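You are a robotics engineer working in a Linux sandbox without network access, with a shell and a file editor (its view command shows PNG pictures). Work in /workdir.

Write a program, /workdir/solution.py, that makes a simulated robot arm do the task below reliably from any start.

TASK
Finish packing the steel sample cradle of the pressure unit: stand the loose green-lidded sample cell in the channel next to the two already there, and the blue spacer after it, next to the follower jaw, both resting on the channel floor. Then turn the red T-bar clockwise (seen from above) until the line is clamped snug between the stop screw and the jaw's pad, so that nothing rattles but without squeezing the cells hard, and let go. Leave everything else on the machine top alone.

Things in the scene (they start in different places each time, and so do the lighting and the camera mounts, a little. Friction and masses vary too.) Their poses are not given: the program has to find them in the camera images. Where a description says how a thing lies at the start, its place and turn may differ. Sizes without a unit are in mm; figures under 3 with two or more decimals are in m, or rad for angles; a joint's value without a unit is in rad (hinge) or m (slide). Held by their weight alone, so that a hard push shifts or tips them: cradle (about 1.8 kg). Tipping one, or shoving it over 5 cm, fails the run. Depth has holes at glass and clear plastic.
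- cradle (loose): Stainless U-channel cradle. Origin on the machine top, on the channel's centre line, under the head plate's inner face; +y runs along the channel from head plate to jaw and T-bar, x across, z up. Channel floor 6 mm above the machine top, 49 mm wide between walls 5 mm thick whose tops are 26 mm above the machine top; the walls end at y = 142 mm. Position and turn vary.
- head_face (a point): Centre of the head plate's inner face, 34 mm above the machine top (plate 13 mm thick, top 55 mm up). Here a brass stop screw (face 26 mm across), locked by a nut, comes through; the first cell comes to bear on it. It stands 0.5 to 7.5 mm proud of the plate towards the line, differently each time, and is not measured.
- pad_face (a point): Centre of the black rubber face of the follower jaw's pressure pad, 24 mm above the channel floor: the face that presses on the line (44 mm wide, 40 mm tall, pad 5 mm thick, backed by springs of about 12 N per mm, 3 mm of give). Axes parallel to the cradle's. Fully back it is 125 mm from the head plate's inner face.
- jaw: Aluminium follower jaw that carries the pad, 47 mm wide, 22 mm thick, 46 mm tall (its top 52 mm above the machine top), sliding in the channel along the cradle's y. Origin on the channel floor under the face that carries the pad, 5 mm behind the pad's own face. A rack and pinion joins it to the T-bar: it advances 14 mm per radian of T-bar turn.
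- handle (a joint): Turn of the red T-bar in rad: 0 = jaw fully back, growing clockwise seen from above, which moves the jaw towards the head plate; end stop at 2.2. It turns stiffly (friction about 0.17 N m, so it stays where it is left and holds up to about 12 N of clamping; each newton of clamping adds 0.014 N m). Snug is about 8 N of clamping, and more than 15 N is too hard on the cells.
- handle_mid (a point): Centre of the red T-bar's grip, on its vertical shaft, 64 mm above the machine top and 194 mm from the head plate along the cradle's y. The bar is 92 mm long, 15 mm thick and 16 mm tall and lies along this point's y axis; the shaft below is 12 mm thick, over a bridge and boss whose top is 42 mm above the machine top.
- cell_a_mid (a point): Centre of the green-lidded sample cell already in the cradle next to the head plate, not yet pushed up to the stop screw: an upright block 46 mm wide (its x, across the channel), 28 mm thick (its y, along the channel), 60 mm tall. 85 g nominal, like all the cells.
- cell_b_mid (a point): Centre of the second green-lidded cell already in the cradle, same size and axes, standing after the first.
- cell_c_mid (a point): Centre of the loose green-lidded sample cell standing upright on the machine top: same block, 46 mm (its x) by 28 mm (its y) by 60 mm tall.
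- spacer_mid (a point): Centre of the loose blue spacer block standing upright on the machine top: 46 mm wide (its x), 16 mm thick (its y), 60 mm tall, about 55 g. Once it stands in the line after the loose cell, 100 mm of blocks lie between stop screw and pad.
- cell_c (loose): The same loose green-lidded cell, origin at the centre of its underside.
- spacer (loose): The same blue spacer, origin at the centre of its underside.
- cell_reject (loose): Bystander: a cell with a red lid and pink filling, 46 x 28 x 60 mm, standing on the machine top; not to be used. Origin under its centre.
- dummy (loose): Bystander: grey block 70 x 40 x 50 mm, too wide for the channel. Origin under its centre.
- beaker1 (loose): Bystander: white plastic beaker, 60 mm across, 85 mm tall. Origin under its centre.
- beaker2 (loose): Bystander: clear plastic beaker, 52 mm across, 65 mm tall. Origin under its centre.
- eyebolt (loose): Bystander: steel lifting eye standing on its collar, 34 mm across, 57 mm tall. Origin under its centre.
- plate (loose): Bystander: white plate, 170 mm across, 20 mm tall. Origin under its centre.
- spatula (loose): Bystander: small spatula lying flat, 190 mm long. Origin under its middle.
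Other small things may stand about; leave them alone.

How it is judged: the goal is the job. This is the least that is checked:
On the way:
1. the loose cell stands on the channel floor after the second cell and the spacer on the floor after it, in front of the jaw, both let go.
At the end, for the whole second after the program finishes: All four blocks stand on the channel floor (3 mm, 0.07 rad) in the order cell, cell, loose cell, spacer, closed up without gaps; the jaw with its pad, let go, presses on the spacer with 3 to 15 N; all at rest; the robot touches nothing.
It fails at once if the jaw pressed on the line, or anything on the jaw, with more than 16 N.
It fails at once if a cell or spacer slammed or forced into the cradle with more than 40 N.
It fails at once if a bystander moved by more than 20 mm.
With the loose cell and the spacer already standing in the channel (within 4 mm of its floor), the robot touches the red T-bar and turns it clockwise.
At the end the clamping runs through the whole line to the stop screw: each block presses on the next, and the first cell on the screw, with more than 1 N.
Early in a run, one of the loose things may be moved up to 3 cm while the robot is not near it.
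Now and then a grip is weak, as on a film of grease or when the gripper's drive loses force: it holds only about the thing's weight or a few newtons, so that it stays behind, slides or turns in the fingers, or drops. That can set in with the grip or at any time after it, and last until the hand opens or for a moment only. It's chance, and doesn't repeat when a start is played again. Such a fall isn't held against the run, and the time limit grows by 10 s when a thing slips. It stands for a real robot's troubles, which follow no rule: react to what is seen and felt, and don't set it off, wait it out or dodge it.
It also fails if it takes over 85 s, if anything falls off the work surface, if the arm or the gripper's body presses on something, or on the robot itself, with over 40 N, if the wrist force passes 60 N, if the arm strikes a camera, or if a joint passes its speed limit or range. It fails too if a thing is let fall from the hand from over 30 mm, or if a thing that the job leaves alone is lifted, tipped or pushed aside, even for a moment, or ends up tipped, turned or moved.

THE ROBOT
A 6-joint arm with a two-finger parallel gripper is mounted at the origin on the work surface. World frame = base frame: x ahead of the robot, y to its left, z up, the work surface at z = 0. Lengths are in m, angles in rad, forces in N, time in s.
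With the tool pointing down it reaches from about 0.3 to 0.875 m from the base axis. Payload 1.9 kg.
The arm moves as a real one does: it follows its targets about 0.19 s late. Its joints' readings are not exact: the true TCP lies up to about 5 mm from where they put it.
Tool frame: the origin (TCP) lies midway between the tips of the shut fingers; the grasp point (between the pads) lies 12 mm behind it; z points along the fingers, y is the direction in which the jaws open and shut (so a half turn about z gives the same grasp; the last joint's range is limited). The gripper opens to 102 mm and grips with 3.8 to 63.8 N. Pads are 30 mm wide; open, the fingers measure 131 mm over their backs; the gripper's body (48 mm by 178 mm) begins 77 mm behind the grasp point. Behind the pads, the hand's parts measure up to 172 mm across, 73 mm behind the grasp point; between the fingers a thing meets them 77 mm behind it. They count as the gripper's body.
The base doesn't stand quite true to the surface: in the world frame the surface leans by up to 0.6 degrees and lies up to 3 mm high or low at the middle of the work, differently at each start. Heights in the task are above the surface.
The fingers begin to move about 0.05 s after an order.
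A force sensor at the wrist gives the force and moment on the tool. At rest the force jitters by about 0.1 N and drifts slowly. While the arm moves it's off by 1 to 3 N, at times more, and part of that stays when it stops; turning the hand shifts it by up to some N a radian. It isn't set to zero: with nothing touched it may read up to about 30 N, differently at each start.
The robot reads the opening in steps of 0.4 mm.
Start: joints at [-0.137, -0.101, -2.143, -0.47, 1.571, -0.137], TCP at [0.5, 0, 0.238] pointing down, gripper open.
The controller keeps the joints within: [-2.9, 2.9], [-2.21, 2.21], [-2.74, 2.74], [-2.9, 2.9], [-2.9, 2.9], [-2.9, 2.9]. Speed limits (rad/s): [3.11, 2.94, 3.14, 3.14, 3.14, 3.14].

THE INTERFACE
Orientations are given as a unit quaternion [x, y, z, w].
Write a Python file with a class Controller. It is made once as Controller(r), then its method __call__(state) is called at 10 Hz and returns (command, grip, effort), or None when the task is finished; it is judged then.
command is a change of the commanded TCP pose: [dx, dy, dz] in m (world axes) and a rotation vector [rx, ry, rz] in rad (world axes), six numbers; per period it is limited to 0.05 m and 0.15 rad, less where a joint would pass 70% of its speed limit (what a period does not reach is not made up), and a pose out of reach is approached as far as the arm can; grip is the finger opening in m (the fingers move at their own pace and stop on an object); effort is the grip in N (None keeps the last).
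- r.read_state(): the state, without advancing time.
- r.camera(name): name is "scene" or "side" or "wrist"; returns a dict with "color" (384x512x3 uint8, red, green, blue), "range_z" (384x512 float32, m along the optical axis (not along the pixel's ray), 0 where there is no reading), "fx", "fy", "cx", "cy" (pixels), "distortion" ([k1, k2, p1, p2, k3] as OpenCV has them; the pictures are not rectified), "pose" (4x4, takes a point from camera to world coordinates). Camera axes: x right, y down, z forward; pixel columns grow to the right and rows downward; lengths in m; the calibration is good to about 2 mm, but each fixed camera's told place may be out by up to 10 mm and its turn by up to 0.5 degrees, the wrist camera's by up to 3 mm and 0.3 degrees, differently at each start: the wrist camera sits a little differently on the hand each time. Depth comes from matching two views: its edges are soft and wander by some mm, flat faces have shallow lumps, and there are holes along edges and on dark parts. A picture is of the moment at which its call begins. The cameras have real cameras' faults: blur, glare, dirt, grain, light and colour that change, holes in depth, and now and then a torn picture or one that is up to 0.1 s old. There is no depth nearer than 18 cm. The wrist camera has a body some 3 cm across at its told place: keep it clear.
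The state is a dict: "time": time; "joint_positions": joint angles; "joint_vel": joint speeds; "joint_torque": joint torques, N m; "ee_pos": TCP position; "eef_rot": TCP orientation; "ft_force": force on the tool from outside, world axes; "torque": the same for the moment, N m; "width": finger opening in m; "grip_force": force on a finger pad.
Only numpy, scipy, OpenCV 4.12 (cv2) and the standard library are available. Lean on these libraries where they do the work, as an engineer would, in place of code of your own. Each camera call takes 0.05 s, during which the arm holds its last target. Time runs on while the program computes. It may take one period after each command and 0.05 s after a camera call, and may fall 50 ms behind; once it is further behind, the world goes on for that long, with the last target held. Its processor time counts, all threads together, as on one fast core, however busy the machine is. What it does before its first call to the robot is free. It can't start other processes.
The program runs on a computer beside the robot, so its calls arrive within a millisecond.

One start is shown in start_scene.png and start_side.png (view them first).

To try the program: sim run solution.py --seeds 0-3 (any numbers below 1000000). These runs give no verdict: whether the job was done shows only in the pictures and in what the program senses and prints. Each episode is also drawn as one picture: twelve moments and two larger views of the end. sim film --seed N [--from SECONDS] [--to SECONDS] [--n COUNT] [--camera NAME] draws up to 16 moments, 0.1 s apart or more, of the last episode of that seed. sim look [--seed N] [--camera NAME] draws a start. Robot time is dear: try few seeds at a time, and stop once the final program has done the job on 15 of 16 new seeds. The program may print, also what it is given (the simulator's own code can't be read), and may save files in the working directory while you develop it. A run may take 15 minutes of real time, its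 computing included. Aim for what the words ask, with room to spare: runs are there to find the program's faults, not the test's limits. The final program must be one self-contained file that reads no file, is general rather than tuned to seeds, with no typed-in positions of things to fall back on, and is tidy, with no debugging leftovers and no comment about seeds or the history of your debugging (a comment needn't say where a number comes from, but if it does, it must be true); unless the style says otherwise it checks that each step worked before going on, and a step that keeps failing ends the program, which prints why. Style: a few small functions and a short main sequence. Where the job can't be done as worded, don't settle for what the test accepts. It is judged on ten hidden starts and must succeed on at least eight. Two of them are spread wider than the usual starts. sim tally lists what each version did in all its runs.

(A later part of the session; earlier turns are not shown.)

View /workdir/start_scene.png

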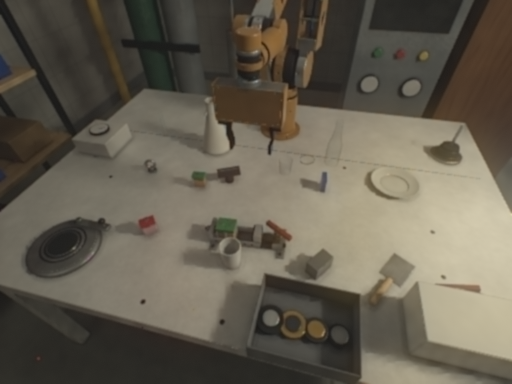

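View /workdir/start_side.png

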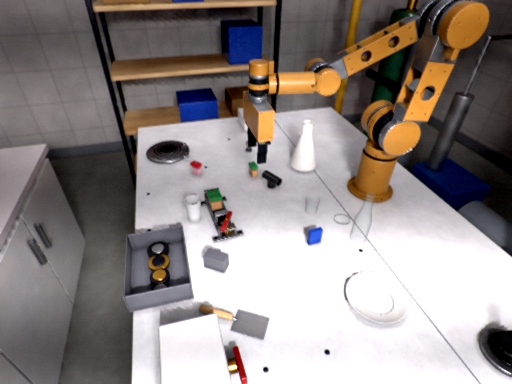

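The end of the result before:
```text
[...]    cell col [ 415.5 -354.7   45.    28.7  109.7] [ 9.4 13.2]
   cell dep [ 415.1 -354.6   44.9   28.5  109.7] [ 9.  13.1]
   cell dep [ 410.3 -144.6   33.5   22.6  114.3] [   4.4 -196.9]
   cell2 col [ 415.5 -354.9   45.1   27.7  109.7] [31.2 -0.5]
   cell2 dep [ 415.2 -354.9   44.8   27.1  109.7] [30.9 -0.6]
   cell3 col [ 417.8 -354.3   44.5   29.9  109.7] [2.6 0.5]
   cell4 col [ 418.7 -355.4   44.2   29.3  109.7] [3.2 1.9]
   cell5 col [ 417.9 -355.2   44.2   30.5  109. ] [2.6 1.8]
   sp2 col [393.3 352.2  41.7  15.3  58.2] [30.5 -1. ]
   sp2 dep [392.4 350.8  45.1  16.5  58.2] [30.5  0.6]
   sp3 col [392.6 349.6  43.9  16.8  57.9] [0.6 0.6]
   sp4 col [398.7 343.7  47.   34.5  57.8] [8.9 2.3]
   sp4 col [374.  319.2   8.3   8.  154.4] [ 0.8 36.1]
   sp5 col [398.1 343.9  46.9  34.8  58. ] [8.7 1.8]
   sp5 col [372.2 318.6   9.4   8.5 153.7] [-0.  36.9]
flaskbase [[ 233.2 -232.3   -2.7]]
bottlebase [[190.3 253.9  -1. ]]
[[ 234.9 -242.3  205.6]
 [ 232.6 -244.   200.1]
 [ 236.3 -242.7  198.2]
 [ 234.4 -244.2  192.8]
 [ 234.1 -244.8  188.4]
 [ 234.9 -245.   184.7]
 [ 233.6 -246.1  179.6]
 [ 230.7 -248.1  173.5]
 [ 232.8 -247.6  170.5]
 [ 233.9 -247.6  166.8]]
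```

```bash
cd /workdir; cat > solution.py <<'E'
"""Pack the sample cradle: stand the loose cell and the spacer in the channel, then clamp the line.

The steps are generators that yield one arm command per control period.
"""
from collections import namedtuple
from functools import lru_cache

import cv2
import numpy as np
from scipy import ndimage
from scipy.spatial.transform import Rotation

RED, GREEN, BLUE = range(3)
UP = np.array([0.0, 0.0, 1.0])

# bite: how far the fingertips reach below the block's top; lead: how far the block's centre lies
# ahead of the fingers' centre. The spacer's values keep the fingers above the jaw and off the cell.
Block = namedtuple("Block", "name colour thick bite lead")
CELL = Block("cell", GREEN, 0.028, 0.030, 0.0)
SPACER = Block("spacer", BLUE, 0.016, 0.013, 0.007)
BLOCK_WIDTH, BLOCK_HEIGHT = 0.046, 0.060

# Heights above the machine top, and distances along the channel from the head plate's inner face.
FLOOR, WALL_TOP, PLATE_TOP, LINE_TOP, BAR_TOP = 0.006, 0.026, 0.055, 0.066, 0.072
PLATE_MID, SCREW_MAX, PAD_BACK, SHAFT = -0.0065, 0.0075, 0.125, 0.194
PITCH = 0.014  # jaw travel per radian, and so also bar torque per newton of clamping
SNUG = 8.0

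CARRY = 0.105  # height of a carried block's underside
LOOK = 0.14  # height of the TCP for a wrist picture
OPEN = 0.102

Face = namedtuple("Face", "centre angle length width height")  # a level, rectangular top face
Cradle = namedtuple("Cradle", "origin angle handle")


class StepFailed(Exception):
    pass


def wrap(angle, period=2 * np.pi):
    return (angle + period / 2) % period - period / 2


def unit(angle):
    return np.array([np.cos(angle), np.sin(angle), 0.0])


def bearing(vector):
    return np.arctan2(vector[1], vector[0])


def apart(a, b):
    return np.hypot(*(a - b)[:2])


def at_height(point, z):
    return np.array([point[0], point[1], z])


# ---------------------------------------------------------------- seeing

@lru_cache
def pixel_rays(shape, fx, fy, cx, cy, distortion):
    pixels = np.dstack(np.indices(shape, np.float32)[::-1]).reshape(-1, 1, 2)
    matrix = np.array([[fx, 0, cx], [0, fy, cy], [0, 0, 1]])
    flat = cv2.undistortPoints(pixels, matrix, np.array(distortion)).reshape(*shape, 2)
    return np.dstack([flat, np.ones(shape, np.float32)])


def regions(mask, least):
    """Connected regions of a mask that have at least so many pixels, pinholes closed."""
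    closed = cv2.morphologyEx(np.uint8(mask), cv2.MORPH_CLOSE, np.ones((3, 3)))
    count, labels, stats, _ = cv2.connectedComponentsWithStats(closed)
    return [labels == i for i in range(1, count) if stats[i, cv2.CC_STAT_AREA] >= least]


class View:
    """One picture: world points, their heights above the machine top, and colours balanced on it."""

    def __init__(self, shot):
        self.shot, self.eye, depth = shot, shot["pose"][:3, 3], shot["range_z"]
        lens = [shot[key] for key in ("fx", "fy", "cx", "cy")]
        rays = pixel_rays(depth.shape, *lens, tuple(shot["distortion"]))
        self.rays = cv2.transform(rays, shot["pose"][:3, :3])
        self.points = self.rays * depth[..., None] + np.float32(self.eye)
        x, y, z = np.moveaxis(self.points, -1, 0)
        valid = (depth > 0) & (x > 0.1) & (np.hypot(x, y) < 0.95)
        low = (valid & (abs(z) < 0.03))[::6, ::6]
        table = self.points[::6, ::6][low]
        if len(table) < 50:
            raise StepFailed("the machine top is not in view")
        design = np.c_[table[:, :2], np.ones(len(table))]
        self.plane = np.array([0, 0, np.median(table[:, 2])])
        for band in (0.012, 0.006, 0.003):
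            near = abs(design @ self.plane - table[:, 2]) < band
            self.plane = np.linalg.lstsq(design[near], table[near, 2], rcond=None)[0]
        self.normal = np.float32([-self.plane[0], -self.plane[1], 1])
        self.height = np.where(valid, self.points @ self.normal - self.plane[2], np.nan)
        white = np.median(shot["color"][::6, ::6][low][near], axis=0) + 1
        self.rgb = cv2.GaussianBlur(np.float32(shot["color"]), (0, 0), 0.8) / np.float32(white)

    def chroma(self, colour):
        return self.rgb[..., colour] - np.maximum(self.rgb[..., colour - 1], self.rgb[..., colour - 2])

    def coloured(self, colour):
        return self.chroma(colour) > 0.12 * (self.rgb[..., colour] + 0.15)

    def blobs(self, colour):
        """(area, centre, height of top) of each low thing of this colour, largest first."""
        mask = self.coloured(colour) & (self.height > 0.008) & (self.height < 0.1)
        found = []
        for region in regions(mask, 12):
            seen = region & mask
            centre, depth = np.median(self.points[seen], axis=0), np.median(self.shot["range_z"][seen])
            area = region.sum() * depth ** 3 / self.shot["fx"] ** 2 / (self.eye[2] - centre[2])
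            if area > 2e-4:
                found.append((area, centre, np.percentile(self.height[seen], 80)))
        return sorted(found, key=lambda blob: -blob[0])

    def faces(self, height):
        """The level faces at this height."""
        found = []
        for region in regions(cv2.medianBlur(np.uint8(abs(self.height - height) < 0.0035), 3), 250):
            rays, level = self.rays[region], np.nanmedian(self.height[region])
            reach = (self.plane[2] + level - self.eye @ self.normal) / (rays @ self.normal)
            outline = (self.eye + rays * reach[:, None])[:, :2]
            (x, y), (a, b), degrees = cv2.minAreaRect(np.float32(outline * 1000))
            centre = np.array([x / 1000, y / 1000, self.plane @ [x / 1000, y / 1000, 1] + level])
            angle = np.radians(degrees + (90 if b > a else 0))
            found.append(Face(centre, angle, max(a, b) / 1000, min(a, b) / 1000, level))
        return found


def measure(arm, what, near, height, length, width, radius=0.04, slack=0.005):
    """The face of this size near a point: the median of three wrist pictures that show it."""
    found = []
    for _ in range(7):
        fits = [f for f in arm.view().faces(height) if apart(f.centre, near) < radius
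                and abs(f.length - length) < slack and abs(f.width - width) < slack]
        found += sorted(fits, key=lambda f: apart(f.centre, near))[:1]
        if len(found) == 3:
            first = found[0].angle
            found = [f._replace(angle=first + wrap(f.angle - first, np.pi)) for f in found]
            return Face(*(np.median(values, axis=0) for values in zip(*found)))
    raise StepFailed(f"cannot see {what}")


def measure_plate(arm, near):
    return measure(arm, "the head plate", near, PLATE_TOP, 0.059, 0.013, radius=0.09)


def measure_bar(arm, near):
    return measure(arm, "the T-bar", near, BAR_TOP, 0.091, 0.015, radius=0.06)


def measure_cells(arm, near, count):
    return measure(arm, f"{count} cells standing in the channel", near, LINE_TOP,
                   count * (CELL.thick + 0.002), BLOCK_WIDTH, radius=0.08, slack=0.011)


def held_offset(arm, block):
    """Where the wrist camera sees the centre of the held block's top: (ahead of, left of) the TCP."""
    view, step = arm.view(), 0.0002
    ahead = block.lead + np.arange(-0.022, 0.022, step)
    left = np.arange(-0.032, 0.032, step)
    grid = (arm.position + block.bite * UP + ahead[:, None, None] * unit(arm.yaw)
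            + left[:, None] * unit(arm.yaw + np.pi / 2))
    x, y, z = np.moveaxis(np.float32((grid - view.eye) @ view.shot["pose"][:3, :3]), -1, 0)
    top = cv2.remap(view.chroma(block.colour), x / z * view.shot["fx"] + view.shot["cx"],
                    y / z * view.shot["fy"] + view.shot["cy"], cv2.INTER_LINEAR)
    rear = np.argmax(ndimage.gaussian_filter1d(top[:, abs(left) < 0.02].mean(1), 4, order=1)[:-60])
    sides = ndimage.gaussian_filter1d(top[rear + 10:rear + 60].mean(0), 4, order=1)
    span = round(BLOCK_WIDTH / step)
    side = np.argmax(sides[:-span] - sides[span:])
    return np.array([ahead[rear] + block.thick / 2, left[side] + BLOCK_WIDTH / 2])


# ---------------------------------------------------------------- moving

def wrist_joint(point, yaw):
    """Roughly the last joint's angle with the hand over a point."""
    return bearing(point) - 0.12 - yaw


def reachable_yaw(point, angle, wanted, turn=0.0):
    """Of a grasp's half-turn twins, the one nearest `wanted` that leaves room for a clockwise turn."""
    twins = wrap(angle, np.pi) + np.pi * np.arange(-2, 3)
    return min((yaw for yaw in twins if -2.8 < wrist_joint(point, yaw) < 2.8 - turn),
               key=lambda yaw: abs(yaw - wanted))


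class Arm:
    """Keeps the commanded pose of the downward-pointing hand; `yaw` is the bearing of its camera side."""

    def __init__(self, robot):
        self.robot, self.state = robot, robot.read_state()
        self.target, self.yaw = self.position, self.actual_yaw
        self.opening, self.effort = OPEN, 15.0

    @property
    def position(self):
        return np.array(self.state["ee_pos"])

    @property
    def actual_yaw(self):
        return bearing(Rotation.from_quat(self.state["eef_rot"]).apply([1, 0, 0]))

    def view(self, camera="wrist"):
        return View(self.robot.camera(camera))

    def step(self, shift=(0, 0, 0), turn=0.0):
        self.target, self.yaw = self.target + shift, self.yaw + turn
        yield np.r_[shift, 0, 0, turn]

    def wait(self, periods):
        """Hold still; returns the mean force and moment."""
        readings = []
        for _ in range(periods):
            yield from self.step()
            readings.append([self.state["ft_force"], self.state["torque"]])
        return np.mean(readings, axis=0)

    def move(self, goal, yaw=None, speed=0.3, settle=4):
        shift, turn = goal - self.target, 0.0 if yaw is None else yaw - self.yaw
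        twist = wrist_joint(goal, turn) - wrist_joint(self.target, 0)
        periods = int(4 + 10 * max(np.linalg.norm(shift) / speed, abs(turn), abs(twist) / 1.25))
        for share in np.diff(-np.cos(np.linspace(0, np.pi, periods + 1)) / 2):
            yield from self.step(shift * share, np.clip(turn * share, -0.15, 0.15))
        for _ in range(settle):
            yield from self.step()

    def creep(self, goal, speed, free, limit=3.0):
        """Move slowly along a straight line; stops and returns True if something resists."""
        distance = np.linalg.norm(goal - self.target)
        way, periods = (goal - self.target) / distance, int(10 * distance / speed) + 1
        for period in range(periods + 2):
            yield from self.step(way * distance / periods * (period < periods))
            if (free - self.state["ft_force"]) @ way > limit:
                yield from self.step(way * ((self.position - self.target) @ way))
                return True
        return False

    def rise(self, z=LOOK):
        if self.target[2] < z - 0.005:
            yield from self.move(at_height(self.target, z), speed=0.2, settle=0)

    def look_at(self, point, yaw=None):
        """Bring the wrist camera over a point."""
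        yield from self.rise()
        if yaw is None:
            yaw = np.clip(self.yaw, wrist_joint(point, 2.6), wrist_joint(point, -2.6))
        yield from self.move(at_height(point - 0.05 * unit(yaw), max(LOOK, min(self.target[2], 0.16))), yaw)

    def fingers(self, opening, effort=None):
        self.opening, self.effort = opening, effort or self.effort
        yield from self.wait(4)


# ---------------------------------------------------------------- the job

def green_and_blue(arm, colour):
    blobs = [blob for camera in ("scene", "side", "wrist") for blob in arm.view(camera).blobs(colour)]
    places = []
    for _, centre, _ in sorted(blobs, key=lambda blob: -blob[0]):
        if all(apart(centre, place) > 0.04 for place in places):
            places.append(centre)
    return places


def survey(arm, near):
    """The cradle's pose and the handle's turn, from a look at the head plate and one at the T-bar."""
    yield from arm.look_at(near)
    plate = measure_plate(arm, near)
    lids = [blob[1] for blob in arm.view().blobs(GREEN) if apart(blob[1], plate.centre) < 0.07]
    if not lids:
        raise StepFailed("no cells beside the head plate")
    rough = bearing(lids[0] - plate.centre)
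    shaft = plate.centre + (SHAFT - PLATE_MID) * unit(rough + wrap(plate.angle + np.pi / 2 - rough, np.pi))
    yield from arm.look_at(shaft)
    bar = measure_bar(arm, shaft)
    if abs(apart(bar.centre, plate.centre) - (SHAFT - PLATE_MID)) > 0.005:
        raise StepFailed("head plate and T-bar do not fit together")
    angle = bearing(bar.centre - plate.centre)
    print("survey", plate, bar, apart(bar.centre, plate.centre))  # DBG
    return Cradle(plate.centre - PLATE_MID * unit(angle) - plate.height * UP, angle, handle_turn(angle, bar))


def handle_turn(cradle_angle, bar):
    return wrap(cradle_angle - bar.angle - 1.1, np.pi) + 1.1


def find_cradle(arm):
    for place in green_and_blue(arm, GREEN)[:3]:
        try:
            return (yield from survey(arm, place))
        except StepFailed as failure:
            print(f"not the cradle: {failure}")
    raise StepFailed("cannot find the cradle")


def find_block(arm, block, cradle):
    """The top face of a loose block."""
    packed = cradle.origin + 0.036 * unit(cradle.angle)
    for place in green_and_blue(arm, block.colour)[:4]:
        if apart(place, packed) < 0.05:
            continue
        yield from arm.look_at(place)
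        for _, centre, height in arm.view().blobs(block.colour):
            if apart(centre, place) < 0.07 and apart(centre, packed) > 0.03:
                if apart(centre, place) > 0.03:
                    yield from arm.look_at(centre)
                return measure(arm, f"the {block.name} standing", centre, BLOCK_HEIGHT, BLOCK_WIDTH, block.thick)
    raise StepFailed(f"cannot find the {block.name}")


def check_held(arm, block):
    if abs(arm.state["width"] - BLOCK_WIDTH) > 0.003:
        raise StepFailed(f"the {block.name} is not in the fingers")


def pick(arm, block, top, final_yaw):
    """Grip a standing block across its width and lift it; returns how it sat in the hand."""
    yaw = reachable_yaw(top.centre, top.angle + np.pi / 2, (arm.yaw + final_yaw) / 2)
    grasp = top.centre - block.lead * unit(yaw) - block.bite * UP
    arm.opening = BLOCK_WIDTH + 0.02
    yield from arm.move(at_height(grasp, 0.105), yaw, settle=1)
    free, _ = yield from arm.wait(2)
    yield from arm.move(grasp, speed=0.12, settle=4)
    yield from arm.fingers(0.0, 15.0)
    check_held(arm, block)
    seat = np.median([held_offset(arm, block) for _ in range(3)], axis=0)
    print("pick", arm.state["time"], top, seat, arm.state["grip_force"])  # DBG
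    yield from arm.rise(CARRY + BLOCK_HEIGHT - block.bite)
    check_held(arm, block)
    return seat


def lower_into_channel(arm, block, seated, across):
    """Lower the held block to the floor, feeling sideways for the channel if it lands on a wall."""
    rim = seated + (WALL_TOP - FLOOR) * UP
    free, _ = yield from arm.wait(1)
    yield from arm.move(rim + 0.005 * UP, speed=0.09, settle=3)
    for nudge in (0, 0.0015, -0.0015, 0.003, -0.003):
        check_held(arm, block)
        if nudge:
            yield from arm.move(arm.target + 0.003 * UP, settle=0)
            yield from arm.move(at_height(rim + nudge * across, arm.target[2]), settle=1)
        print("  rim", arm.state["time"], nudge, (arm.position - rim) * 1e3)  # DBG
        if not (yield from arm.creep(rim + nudge * across - 0.005 * UP, 0.012, free)):
            break
    else:
        raise StepFailed(f"the {block.name} does not enter the channel")
    seated = seated + nudge * across
    landed = ((yield from arm.creep(seated + 0.003 * UP, 0.02, free))
              or (yield from arm.creep(seated - 0.006 * UP, 0.006, free)))
    print("  floor", arm.state["time"], landed, (arm.position - seated) * 1e3)  # DBG
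    if not landed or arm.position[2] > seated[2] + 0.01:
        raise StepFailed(f"the {block.name} does not reach the channel floor")


def pack(arm, block, cradle):
    """Fetch a block and stand it in the channel at the end of the line."""
    arm.opening = OPEN
    along, across = unit(cradle.angle), unit(cradle.angle + np.pi / 2)
    pad = PAD_BACK - PITCH * cradle.handle
    yaw = reachable_yaw(cradle.origin + 0.1 * along, cradle.angle, wrap(cradle.angle + np.pi))
    top = yield from find_block(arm, block, cradle)
    seat = yield from pick(arm, block, top, yaw)
    yield from arm.move(at_height(cradle.origin + (pad - block.thick) * along, arm.target[2]), yaw, settle=5)
    check_held(arm, block)

    plate = measure_plate(arm, cradle.origin)
    origin = plate.centre - PLATE_MID * along - plate.height * UP
    cells = measure_cells(arm, origin, 2 if block is CELL else 3)
    line_end = (cells.centre - origin) @ along + cells.length / 2
    now = np.median([held_offset(arm, block) for _ in range(3)], axis=0)
    slid = (now[0] - seat[0]) / 0.6
    print("hover", arm.state["time"], plate, "cells lat", (cells.centre - origin) @ across * 1e3, "end", line_end, "pad", pad, now, slid, origin - cradle.origin)  # DBG
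    slot = line_end + block.thick / 2 + min(0.008, 0.6 * (pad - line_end - block.thick))
    seated = (origin + slot * along - block.lead * unit(yaw) - seat[1] * unit(yaw + np.pi / 2)
              + (LINE_TOP - block.bite + (slid if slid > 0.002 else 0)) * UP)
    yield from arm.move(at_height(seated, arm.target[2] - 0.01), settle=0)
    yield from lower_into_channel(arm, block, seated, across)
    if block is CELL:
        yield from close_up(arm, along, slot - 2.5 * CELL.thick)
    yield from arm.fingers(BLOCK_WIDTH + 0.016)
    yield from arm.rise()
    arm.opening = OPEN
    yield from arm.look_at(origin + 0.08 * along)
    if block is CELL:
        print(measure_cells(arm, origin, 3))


def close_up(arm, along, slack):
    """With the held cell, push the line up to the stop screw, to make room for the spacer."""
    yield from arm.move(arm.target + 0.001 * UP, settle=1)
    free, _ = yield from arm.wait(2)
    end = arm.target - slack * along
    if not (yield from arm.creep(end + SCREW_MAX * along, 0.012, free, 4.0)):
        yield from arm.creep(end, 0.005, free, 4.0)
    print("  push", arm.state["time"], (arm.position - end) @ along * 1e3)  # DBG
    yield from arm.step(0.0007 * along)
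    yield from arm.creep(arm.target - 0.003 * UP, 0.006, free)


def twist(arm, turn, rest):
    """One period of turning the gripped bar, giving way to side loads; returns the clockwise torque."""
    load = arm.state["torque"] - rest
    give = np.clip(0.0002 * np.array([-load[1], load[0], 0]), -0.0005, 0.0005)
    yield from arm.step(give, -turn)
    print("  tw %.2f yaw %.3f cmd %.3f" % (arm.state["time"], arm.actual_yaw, arm.yaw), arm.state["torque"] - rest, arm.state["ft_force"], arm.state["width"], arm.state["grip_force"])  # DBG
    return arm.state["torque"][2] - rest[2]


def clamp(arm, cradle):
    """Turn the T-bar until the torque has risen above its running friction by the snug amount."""
    shaft = cradle.origin + SHAFT * unit(cradle.angle)
    yaw = reachable_yaw(shaft, cradle.angle - cradle.handle, arm.yaw, turn=2.0 - cradle.handle)
    yield from arm.look_at(shaft, yaw)
    bar = measure_bar(arm, shaft)
    handle = handle_turn(cradle.angle, bar)
    yaw += cradle.handle - handle
    arm.opening = 0.04
    yield from arm.move(bar.centre + 0.015 * UP, yaw, settle=0)
    yield from arm.move(bar.centre - 0.019 * UP, speed=0.1)
    _, rest = yield from arm.wait(3)
    yield from arm.fingers(0.0, 5.0)
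    for _ in range(6):
        yield from twist(arm, 0, rest)
    arm.effort = 50.0
    zero = yaw + handle
    for _ in range(4):
        yield from twist(arm, 0, rest)
    while zero - arm.yaw < 1.08:
        yield from twist(arm, 0.04, rest)
    torques = []
    while zero - arm.yaw < 1.95:
        torques.append((yield from twist(arm, 0.008, rest)))
        if len(torques) > 10 and torques[-1] - np.median(torques[-14:-4]) > 0.045:
            break
    friction = np.median(torques[-14:-4])
    for _ in range(10):
        now = []
        for _ in range(5):
            now.append((yield from twist(arm, 0, rest)))
        force = (np.mean(now[2:]) - friction) / PITCH
        print("force", force, friction, zero - arm.yaw)  # DBG
        if force > SNUG - 1.5:
            break
        yield from twist(arm, 0.008, rest)
    yield from arm.fingers(0.04)
    yield from arm.rise()
    yield from arm.look_at(shaft)
    print("handle", handle_turn(cradle.angle, measure_bar(arm, shaft)))  # DBG


def job(arm):
    try:
        cradle = yield from find_cradle(arm)
        yield from pack(arm, CELL, cradle)
        yield from pack(arm, SPACER, cradle)
        yield from clamp(arm, cradle)
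    except StepFailed as failure:
        print(f"giving up: {failure}")


class Controller:
    def __init__(self, r):
        np.set_printoptions(precision=4, suppress=True, legacy="1.25")  # DBG
        self.arm = Arm(r)
        self.steps = job(self.arm)

    def __call__(self, state):
        self.arm.state = state
        command = next(self.steps, None)
        return None if command is None else (command, self.arm.opening, self.arm.effort)
E
python3 -c "import numpy;print(numpy.__version__)"; sim run solution.py --seeds 1 | sed -E 's/([0-9]\.[0-9]{4})[0-9]+/\1/g'
```

```text
2.3.5
seed 1: ran (30.1 s)
  peaks (forces smoothed over 0.04 s; joint_speed as a share of its limit): {'wrist_N': 14.02, 'joint_speed': 0.51}
  printed:
    survey Face(centre=array([0.617 , 0.0244, 0.0557]), angle=0.3042, length=0.0578, width=0.0132, height=0.0546) Face(centre=array([0.5544, 0.2145, 0.0732]), angle=1.4023, length=0.0901, width=0.0148, height=0.0716) 0.2001
    pick 8.35 Face(centre=array([ 0.5653, -0.292 ,  0.0618]), angle=1.6947, length=0.0456, width=0.0275, height=0.0598) [0.0008 0.0006] 14.9963
    hover 11.9 Face(centre=array([0.6178, 0.024 , 0.0556]), angle=0.3173, length=0.0575, width=0.0125, height=0.0546) cells lat -0.2277 end 0.0635 pad 0.1181 [0.0002 0.0006] -0.0009 [ 0.0008 -0.0004 -0.    ]
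      rim 14.25 0 [ 0.7197 -0.1004  6.2882]
      floor 16.95 True [ 0.7408 -0.093   1.036 ]
      push 19.55 4.4426
    Face(centre=array([0.6011, 0.0755, 0.0669]), angle=1.8877, length=0.0837, width=0.0472, height=0.0658)
    pick 27.75 Face(centre=array([0.3998, 0.3593, 0.0623]), angle=2.8340, length=0.0457, width=0.0156, height=0.0597) [0.0096 0.0014] 3.5772
    giving up: the spacer is not in the fingers
seed 1 drawn, picture: /workdir/pics/film_10_1.png
1 run
```

```bash
cd /workdir; sim run solution.py --seeds 2-3 | sed -E 's/([0-9]\.[0-9]{4})[0-9]+/\1/g' | cut -c1-230
```

View /workdir/pics/film_10_1.png

```text
seed 2: ran (57.75 s)
  peaks (forces smoothed over 0.04 s; joint_speed as a share of its limit): {'wrist_N': 12.7, 'joint_speed': 0.43}
  printed:
    survey Face(centre=array([ 0.446 , -0.2286,  0.0535]), angle=2.8491, length=0.0577, width=0.0134, height=0.0545) Face(centre=array([ 0.5019, -0.0368,  0.0721]), angle=0.7990, length=0.0899, width=0.0141, height=0.0716) 0.1998
    pick 7.95 Face(centre=array([0.5882, 0.2475, 0.0628]), angle=1.3093, length=0.0455, width=0.0279, height=0.0597) [ 0.0006 -0.0012] 14.9609
    hover 11.4 Face(centre=array([ 0.4459, -0.2254,  0.0535]), angle=2.8588, length=0.0579, width=0.0127, height=0.0546) cells lat -0.0966 end 0.0635 pad 0.1181 [ 0.0006 -0.0016] 0.0 [-0.0001  0.0032 -0.0002]
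      rim 13.75 0 [ 0.7214 -0.1845  6.3029]
      floor 16.25 True [ 0.6059 -0.1821  1.3991]
      push 19.65 0.4087
    Face(centre=array([ 0.4601, -0.1755,  0.065 ]), angle=1.2871, length=0.0800, width=0.0452, height=0.0658)
    pick 27.05 Face(centre=array([ 0.4359, -0.3213,  0.0582]), angle=0.0614, length=0.0454, width=0.0161, height=0.0597) [ 0.0084 -0.0018] 14.9755
    hover 29.6 Face(centre=array([ 0.4458, -0.2247,  0.0534]), angle=2.8403, length=0.0572, width=0.0137, height=0.0546) cells lat -0.2201 end 0.0839 pad 0.1181 [ 0.0072 -0.0016] -0.0019 [-0.0002  0.0039 -0.0002]
      rim 31.95 0 [ 0.7256 -0.1106  6.2885]
      floor 34.55 True [ 0.9936 -0.2928  1.3625]
      tw 42.60 yaw 0.796 cmd 0.796 [ 0.58    0.0199 -0.1296] [ -0.5469  -2.3988 -20.0858] 0.0152 5.0009
      tw 42.70 yaw 0.796 cmd 0.796 [ 0.5798  0.0265 -0.1228] [ -0.7018  -2.5381 -20.1234] 0.0152 5.0011
      tw 42.80 yaw 0.795 cmd 0.796 [ 0.6839  0.0026 -0.1198] [ -0.4405  -1.7455 -20.0473] 0.0152 5.0004
      tw 42.90 yaw 0.795 cmd 0.796 [ 0.8869 -0.0529 -0.1171] [ -0.1489  -0.9264 -20.0952] 0.0152 5.0004
      tw 43.00 yaw 0.795 cmd 0.796 [ 1.0275 -0.0801 -0.1168] [ -0.1315  -0.3596 -18.8855] 0.0152 5.0005
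      tw 43.10 yaw 0.795 cmd 0.796 [ 0.9238 -0.3442 -0.1229] [  0.974   -0.8225 -19.7293] 0.0152 5.0007
      tw 43.20 yaw 0.795 cmd 0.796 [ 0.7942 -0.7402 -0.0416] [  2.9818  -2.2726 -21.8185] 0.0148 49.9734
      tw 43.30 yaw 0.795 cmd 0.796 [ 0.7187 -0.4508 -0.0245] [  1.6059  -2.8095 -20.4049] 0.0148 49.9742
      tw 43.40 yaw 0.795 cmd 0.796 [ 0.5807 -0.0436 -0.0182] [ -0.4822  -3.7519 -19.2537] 0.0148 49.9742
      tw 43.50 yaw 0.795 cmd 0.796 [ 0.4203  0.4183 -0.008 ] [ -2.7081  -4.6365 -17.8684] 0.0148 49.9742
      tw 43.60 yaw 0.793 cmd 0.756 [0.2085 0.7117 0.1824] [ -4.2076  -5.9545 -17.2409] 0.0148 49.9881
      tw 43.70 yaw 0.773 cmd 0.716 [-0.0197  0.8961  0.1753] [ -5.2819  -6.9181 -16.56  ] 0.0148 49.9876
      tw 43.80 yaw 0.741 cmd 0.676 [-0.0563  1.1998  0.1779] [ -6.0361  -6.797  -15.931 ] 0.0148 49.9889
      tw 43.90 yaw 0.704 cmd 0.636 [0.0913 1.5357 0.1859] [ -7.9038  -6.9031 -14.3623] 0.0148 49.9892
      tw 44.00 yaw 0.665 cmd 0.596 [0.2168 1.7134 0.184 ] [ -8.8254  -6.9106 -13.0427] 0.0148 49.9886
      tw 44.10 yaw 0.626 cmd 0.556 [0.2715 1.2476 0.1906] [ -6.3506  -6.2841 -12.6673] 0.0148 49.9878
      tw 44.20 yaw 0.586 cmd 0.516 [ 0.1097 -0.0313  0.1935] [ -0.4685  -7.1118 -18.9502] 0.0148 49.9894
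      tw 44.30 yaw 0.546 cmd 0.476 [ 0.004  -0.815   0.1975] [  3.3694  -7.4346 -22.8555] 0.0148 49.9881
      tw 44.40 yaw 0.506 cmd 0.436 [ 0.0145 -0.9282  0.1984] [  3.3774  -7.5106 -23.2343] 0.0148 49.9879
      tw 44.50 yaw 0.466 cmd 0.396 [ 0.1119 -0.6529  0.196 ] [  2.7317  -6.9948 -22.028 ] 0.0148 49.9883
      tw 44.60 yaw 0.426 cmd 0.356 [ 0.2182 -0.3465  0.2113] [  1.3081  -6.5478 -21.0466] 0.0148 49.9888
      tw 44.70 yaw 0.386 cmd 0.316 [ 0.2703 -0.0697  0.2121] [  0.0363  -6.3992 -20.204 ] 0.0148 49.9887
      tw 44.80 yaw 0.346 cmd 0.276 [0.1576 0.1511 0.2089] [ -0.9239  -6.9898 -19.2682] 0.0148 49.9883
      tw 44.90 yaw 0.306 cmd 0.236 [0.195  0.3644 0.2153] [ -2.5914  -7.4416 -18.2345] 0.0148 49.9891
      tw 45.00 yaw 0.266 cmd 0.196 [0.2452 0.5618 0.2173] [ -3.2859  -7.7238 -18.1894] 0.0148 49.9888
      tw 45.10 yaw 0.228 cmd 0.188 [0.2826 0.729  0.2172] [ -3.7949  -6.9188 -16.8776] 0.0148 49.9898
      tw 45.20 yaw 0.204 cmd 0.180 [0.1305 0.2552 0.2209] [ -2.0427  -7.972  -17.3622] 0.0148 49.9885
      tw 45.30 yaw 0.189 cmd 0.172 [-0.1989 -1.1328  0.2175] [  4.8233  -9.2455 -24.3551] 0.0148 49.9881
      tw 45.40 yaw 0.178 cmd 0.164 [-0.1449 -1.0762  0.2229] [  4.5352  -9.1895 -24.2793] 0.0148 49.9888
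      tw 45.50 yaw 0.170 cmd 0.156 [-0.1673 -1.0395  0.2249] [  4.1723  -9.5342 -24.5551] 0.0148 49.9885
      tw 45.60 yaw 0.161 cmd 0.148 [-0.1562 -1.0223  0.2197] [  4.288   -9.6481 -24.3482] 0.0148 49.9886
      tw 45.70 yaw 0.153 cmd 0.140 [-0.1561 -1.0045  0.2214] [  4.444   -9.4418 -23.9909] 0.0148 49.9883
      tw 45.80 yaw 0.145 cmd 0.132 [-0.1436 -0.8445  0.2178] [  3.1408  -9.3259 -24.4123] 0.0148 49.9884
      tw 45.90 yaw 0.137 cmd 0.124 [-0.1076 -0.5153  0.2183] [  1.7657  -9.4809 -24.3515] 0.0148 49.9886
      tw 46.00 yaw 0.129 cmd 0.116 [-0.0668  0.6213  0.2185] [ -3.4812  -9.2093 -18.3601] 0.0148 49.9886
      tw 46.10 yaw 0.121 cmd 0.108 [-0.0969  1.3667  0.2221] [ -7.3332  -9.1446 -14.8942] 0.0148 49.9887
      tw 46.20 yaw 0.113 cmd 0.100 [-0.0589  1.3951  0.2298] [ -7.163   -8.9787 -14.8041] 0.0148 49.9890
      tw 46.30 yaw 0.105 cmd 0.092 [-0.0039  1.4292  0.225 ] [ -7.413   -8.9602 -14.9307] 0.0148 49.9891
      tw 46.40 yaw 0.097 cmd 0.084 [0.036  1.444  0.2321] [ -7.8183  -8.6054 -14.5113] 0.0148 49.9891
      tw 46.50 yaw 0.090 cmd 0.076 [0.0238 1.1018 0.223 ] [ -5.8445  -8.7386 -14.0201] 0.0148 49.9890
      tw 46.60 yaw 0.082 cmd 0.068 [-0.1252  0.118   0.2285] [ -1.1719  -9.6653 -18.5472] 0.0148 49.9888
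      tw 46.70 yaw 0.074 cmd 0.060 [-0.4408 -1.0051  0.2231] [  4.2148 -11.0923 -24.3934] 0.0148 49.9887
      tw 46.80 yaw 0.066 cmd 0.052 [-0.3466 -0.9708  0.2318] [  3.842  -10.7389 -23.7827] 0.0148 49.9887
      tw 46.90 yaw 0.058 cmd 0.044 [-0.3294 -0.9413  0.2335] [  4.193  -10.6389 -23.7186] 0.0148 49.9888
      tw 47.00 yaw 0.050 cmd 0.036 [-0.3212 -0.9296  0.2307] [  4.2419 -10.6809 -23.7854] 0.0148 49.9889
      tw 47.10 yaw 0.042 cmd 0.028 [-0.2981 -0.9013  0.2398] [  3.6652 -10.1974 -23.9468] 0.0148 49.9888
      tw 47.20 yaw 0.034 cmd 0.020 [-0.2993 -0.8872  0.2307] [  3.6228 -10.2531 -23.7753] 0.0148 49.9890
      tw 47.30 yaw 0.026 cmd 0.012 [-0.223  -0.5899  0.241 ] [  2.2611  -9.8761 -24.3783] 0.0148 49.9885
      tw 47.40 yaw 0.018 cmd 0.004 [-0.1081  0.0266  0.2353] [ -0.6028  -9.7237 -21.8793] 0.0148 49.9891
      tw 47.50 yaw 0.010 cmd -0.004 [0.0467 1.0467 0.2338] [ -5.7522  -8.5464 -16.4366] 0.0148 49.9893
      tw 47.60 yaw 0.002 cmd -0.012 [0.1069 1.3068 0.2332] [ -7.0898  -8.5466 -15.082 ] 0.0148 49.9893
      tw 47.70 yaw -0.006 cmd -0.020 [0.1182 1.3359 0.2334] [ -7.1602  -8.1276 -14.8379] 0.0148 49.9893
      tw 47.80 yaw -0.014 cmd -0.028 [0.1276 1.3492 0.2318] [ -7.2016  -8.3761 -14.9805] 0.0148 49.9893
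      tw 47.90 yaw -0.022 cmd -0.036 [0.1488 1.3707 0.235 ] [ -7.3844  -8.1368 -14.7909] 0.0148 49.9888
      tw 48.00 yaw -0.029 cmd -0.044 [0.0472 0.8648 0.2429] [ -4.733   -8.9138 -15.0116] 0.0148 49.9889
      tw 48.10 yaw -0.037 cmd -0.052 [-0.2025 -0.3174  0.2385] [  1.1396 -10.3001 -20.8793] 0.0148 49.9890
      tw 48.20 yaw -0.045 cmd -0.060 [-0.2659 -1.0231  0.2435] [  4.1894 -10.2355 -24.4661] 0.0148 49.9888
      tw 48.30 yaw -0.054 cmd -0.068 [-0.1824 -1.052   0.2412] [  4.4721  -9.6505 -24.1757] 0.0148 49.9890
      tw 48.40 yaw -0.061 cmd -0.076 [-0.1753 -1.0398  0.242 ] [  4.7316  -9.6016 -24.0131] 0.0148 49.9887
      tw 48.50 yaw -0.069 cmd -0.084 [-0.1511 -1.0365  0.2443] [  4.6053  -9.5774 -24.0839] 0.0148 49.9885
      tw 48.60 yaw -0.077 cmd -0.092 [-0.1513 -1.0224  0.244 ] [  4.4829  -9.6234 -24.4119] 0.0148 49.9889
      tw 48.70 yaw -0.085 cmd -0.100 [-0.0919 -0.8171  0.2506] [  3.4424  -9.1649 -24.9221] 0.0148 49.9891
      tw 48.80 yaw -0.093 cmd -0.108 [-0.0256 -0.5086  0.2495] [  2.0923  -9.0999 -24.6097] 0.0148 49.9890
      tw 48.90 yaw -0.102 cmd -0.116 [0.2247 0.6397 0.2429] [ -3.5734  -7.681  -18.4759] 0.0148 49.9890
      tw 49.00 yaw -0.110 cmd -0.124 [0.4723 1.3762 0.2372] [ -7.4287  -6.3732 -14.6986] 0.0148 49.9894
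      tw 49.10 yaw -0.118 cmd -0.132 [0.5517 1.4401 0.2517] [ -7.7632  -6.1649 -14.074 ] 0.0148 49.9890
      tw 49.20 yaw -0.126 cmd -0.140 [0.5523 1.4582 0.2396] [ -7.7658  -6.0927 -14.0235] 0.0148 49.9893
      tw 49.30 yaw -0.134 cmd -0.148 [0.5657 1.4619 0.2435] [ -7.4894  -6.0727 -14.2523] 0.0148 49.9895
      tw 49.40 yaw -0.142 cmd -0.156 [0.4943 1.0607 0.251 ] [ -5.7182  -6.5348 -13.6716] 0.0148 49.9894
      tw 49.50 yaw -0.150 cmd -0.164 [ 0.2801 -0.0537  0.2451] [ -0.2492  -7.8592 -19.1202] 0.0148 49.9894
      tw 49.60 yaw -0.158 cmd -0.172 [ 0.1319 -1.1949  0.253 ] [  5.3087  -8.3431 -24.5843] 0.0148 49.9888
      tw 49.70 yaw -0.166 cmd -0.180 [ 0.174  -1.2872  0.2506] [  5.5592  -7.7496 -25.0593] 0.0148 49.9891
      tw 49.80 yaw -0.174 cmd -0.188 [ 0.2126 -1.2992  0.2494] [  5.4669  -7.7936 -25.3767] 0.0148 49.9891
      tw 49.90 yaw -0.182 cmd -0.196 [ 0.2132 -1.2969  0.2625] [  5.3821  -7.8965 -25.0683] 0.0148 49.9894
      tw 50.00 yaw -0.191 cmd -0.204 [ 0.2165 -1.2898  0.257 ] [  5.5567  -8.0796 -25.1941] 0.0148 49.9892
      tw 50.10 yaw -0.199 cmd -0.212 [ 0.2599 -1.0145  0.2585] [  4.0892  -8.0465 -26.6531] 0.0148 49.9892
      tw 50.20 yaw -0.207 cmd -0.220 [ 0.4244 -0.2695  0.2555] [  0.7716  -7.3113 -22.6343] 0.0148 49.9890
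      tw 50.30 yaw -0.215 cmd -0.228 [0.712  1.0451 0.2558] [ -5.6638  -5.6947 -15.9821] 0.0148 49.9892
      tw 50.40 yaw -0.223 cmd -0.236 [0.7217 1.5828 0.2514] [ -8.6555  -5.4864 -13.4836] 0.0148 50.0017
      tw 50.50 yaw -0.231 cmd -0.244 [0.604  1.4556 0.2571] [ -8.0365  -5.8655 -14.2293] 0.0148 50.0018
      tw 50.60 yaw -0.239 cmd -0.252 [0.5558 1.3936 0.2513] [ -7.5691  -6.3252 -14.2658] 0.0148 50.0014
      tw 50.70 yaw -0.247 cmd -0.260 [0.5002 1.3413 0.262 ] [ -7.41    -6.969  -14.6091] 0.0148 50.0016
      tw 50.80 yaw -0.256 cmd -0.268 [0.3717 0.7842 0.2601] [ -4.8016  -7.2969 -14.9136] 0.0148 50.0018
      tw 50.90 yaw -0.264 cmd -0.276 [ 0.1759 -0.4428  0.2536] [  1.3175  -8.1105 -21.3338] 0.0148 50.0012
      tw 51.00 yaw -0.272 cmd -0.284 [-0.0054 -1.1501  0.2617] [  4.5015  -9.1029 -24.7072] 0.0148 50.0014
      tw 51.10 yaw -0.279 cmd -0.292 [-0.0979 -1.1273  0.2648] [  4.4526  -9.8002 -24.8739] 0.0148 50.0016
      tw 51.20 yaw -0.287 cmd -0.300 [-0.1365 -1.1331  0.2634] [  4.2207 -10.0416 -25.1382] 0.0148 50.0016
      tw 51.30 yaw -0.295 cmd -0.308 [-0.1459 -1.1421  0.2659] [  4.1881 -10.0632 -24.8736] 0.0148 50.0014
      tw 51.40 yaw -0.304 cmd -0.316 [-0.1549 -1.1579  0.2675] [  4.4458 -10.5224 -24.9553] 0.0148 50.0015
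      tw 51.50 yaw -0.312 cmd -0.324 [-0.1207 -0.8963  0.2618] [  2.9308 -10.278  -26.0181] 0.0148 50.0015
      tw 51.60 yaw -0.320 cmd -0.332 [-0.0024 -0.2262  0.2639] [ -0.1513  -9.6803 -23.3737] 0.0148 50.0015
      tw 51.70 yaw -0.327 cmd -0.340 [-0.0628  0.5788  0.2534] [ -4.1301  -9.8594 -18.9044] 0.0148 50.0048
      tw 51.80 yaw -0.335 cmd -0.348 [-0.0266  1.2297  0.2488] [ -7.5447  -9.3692 -16.1031] 0.0148 50.0061
      tw 51.90 yaw -0.343 cmd -0.356 [-0.0132  1.1868  0.2585] [ -7.3375  -9.2564 -15.8607] 0.0148 50.0057
      tw 52.00 yaw -0.351 cmd -0.364 [0.0093 1.1814 0.259 ] [ -7.2227  -9.0346 -16.0338] 0.0148 50.0056
      tw 52.10 yaw -0.359 cmd -0.372 [0.0607 1.155  0.2586] [ -6.7161  -9.2593 -15.9651] 0.0148 50.0061
      tw 52.20 yaw -0.367 cmd -0.380 [0.0903 1.0751 0.27  ] [ -6.4578  -8.8391 -15.8013] 0.0148 50.0068
      tw 52.30 yaw -0.375 cmd -0.388 [0.0317 0.5699 0.2786] [ -4.3883  -9.263  -16.5284] 0.0148 50.0076
      tw 52.40 yaw -0.383 cmd -0.396 [-0.1444 -0.577   0.3015] [  0.9965 -10.1048 -22.4798] 0.0148 50.0091
      tw 52.50 yaw -0.391 cmd -0.404 [-0.2929 -1.117   0.3176] [  3.7918 -10.916  -24.7196] 0.0148 50.0100
      tw 52.60 yaw -0.398 cmd -0.404 [-0.2659 -1.1239  0.3346] [  3.6507 -10.7531 -24.7219] 0.0148 50.0117
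      tw 52.70 yaw -0.402 cmd -0.404 [-0.2653 -1.1386  0.345 ] [  3.7842 -10.7951 -24.855 ] 0.0148 50.0127
      tw 52.80 yaw -0.404 cmd -0.404 [-0.2568 -1.1325  0.3506] [  3.8511 -10.8266 -24.9344] 0.0148 50.0131
      tw 52.90 yaw -0.404 cmd -0.404 [-0.2537 -1.1325  0.351 ] [  3.7994 -10.8559 -24.9491] 0.0148 50.0129
      tw 53.00 yaw -0.404 cmd -0.404 [-0.2128 -0.6938  0.3167] [  1.7883 -10.3202 -25.2006] 0.0148 50.0106
    force 5.6458 0.2603 1.6917
      tw 53.10 yaw -0.405 cmd -0.412 [-0.0641  0.208   0.3505] [ -2.5028  -9.4658 -21.0256] 0.0148 50.0129
      tw 53.20 yaw -0.408 cmd -0.412 [0.1392 1.2752 0.3473] [ -7.97    -8.5802 -15.553 ] 0.0148 50.0133
      tw 53.30 yaw -0.411 cmd -0.412 [0.1641 1.3495 0.3494] [ -8.3932  -8.4564 -15.1577] 0.0148 50.0140
      tw 53.40 yaw -0.412 cmd -0.412 [0.1413 1.3542 0.351 ] [ -8.2323  -8.4548 -15.1275] 0.0148 50.0144
      tw 53.50 yaw -0.412 cmd -0.412 [0.1445 1.3532 0.3495] [ -8.2256  -8.3563 -15.3059] 0.0148 50.0144
      tw 53.60 yaw -0.412 cmd -0.412 [0.1285 1.302  0.3516] [ -7.8859  -8.4815 -15.1563] 0.0148 50.0142
    force 6.4490 0.2603 1.6997
      tw 53.70 yaw -0.413 cmd -0.420 [0.0052 0.625  0.3606] [ -4.6674  -9.1346 -16.2964] 0.0148 50.0143
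      tw 53.80 yaw -0.416 cmd -0.420 [-0.2974 -0.5747  0.3713] [  1.3195 -10.2786 -22.6876] 0.0148 50.0151
      tw 53.90 yaw -0.418 cmd -0.420 [-0.4074 -1.1312  0.3761] [  3.9796 -11.0664 -24.9362] 0.0148 50.0158
      tw 54.00 yaw -0.419 cmd -0.420 [-0.3888 -1.1226  0.3852] [  3.7905 -11.0005 -25.094 ] 0.0148 50.0159
      tw 54.10 yaw -0.420 cmd -0.420 [-0.378  -1.1234  0.3828] [  3.7416 -10.863  -25.0498] 0.0148 50.0160
      tw 54.20 yaw -0.420 cmd -0.420 [-0.3888 -1.1185  0.3764] [  3.7869 -10.9278 -25.0773] 0.0148 50.0162
    force 8.6458 0.2603 1.7077
    handle 1.7074
seed 3: ran (10.7 s)
  peaks (forces smoothed over 0.04 s; joint_speed as a share of its limit): {'wrist_N': 2.99, 'joint_speed': 0.26}
  printed:
    survey Face(centre=array([ 0.5887, -0.1009,  0.0547]), angle=0.0471, length=0.0577, width=0.0135, height=0.0547) Face(centre=array([0.5762, 0.0994, 0.0724]), angle=1.0168, length=0.0901, width=0.0145, height=0.0718) 0.2007
    pick 8.35 Face(centre=array([ 0.415 , -0.3548,  0.0576]), angle=1.9035, length=0.0448, width=0.0275, height=0.0600) [-0.0068 -0.0008] 4.4420
    giving up: the cell is not in the fingers
seed 2 drawn, picture: /workdir/pics/film_12_2.png
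seed 3 drawn, picture: /workdir/pics/film_12_3.png
2 run
```

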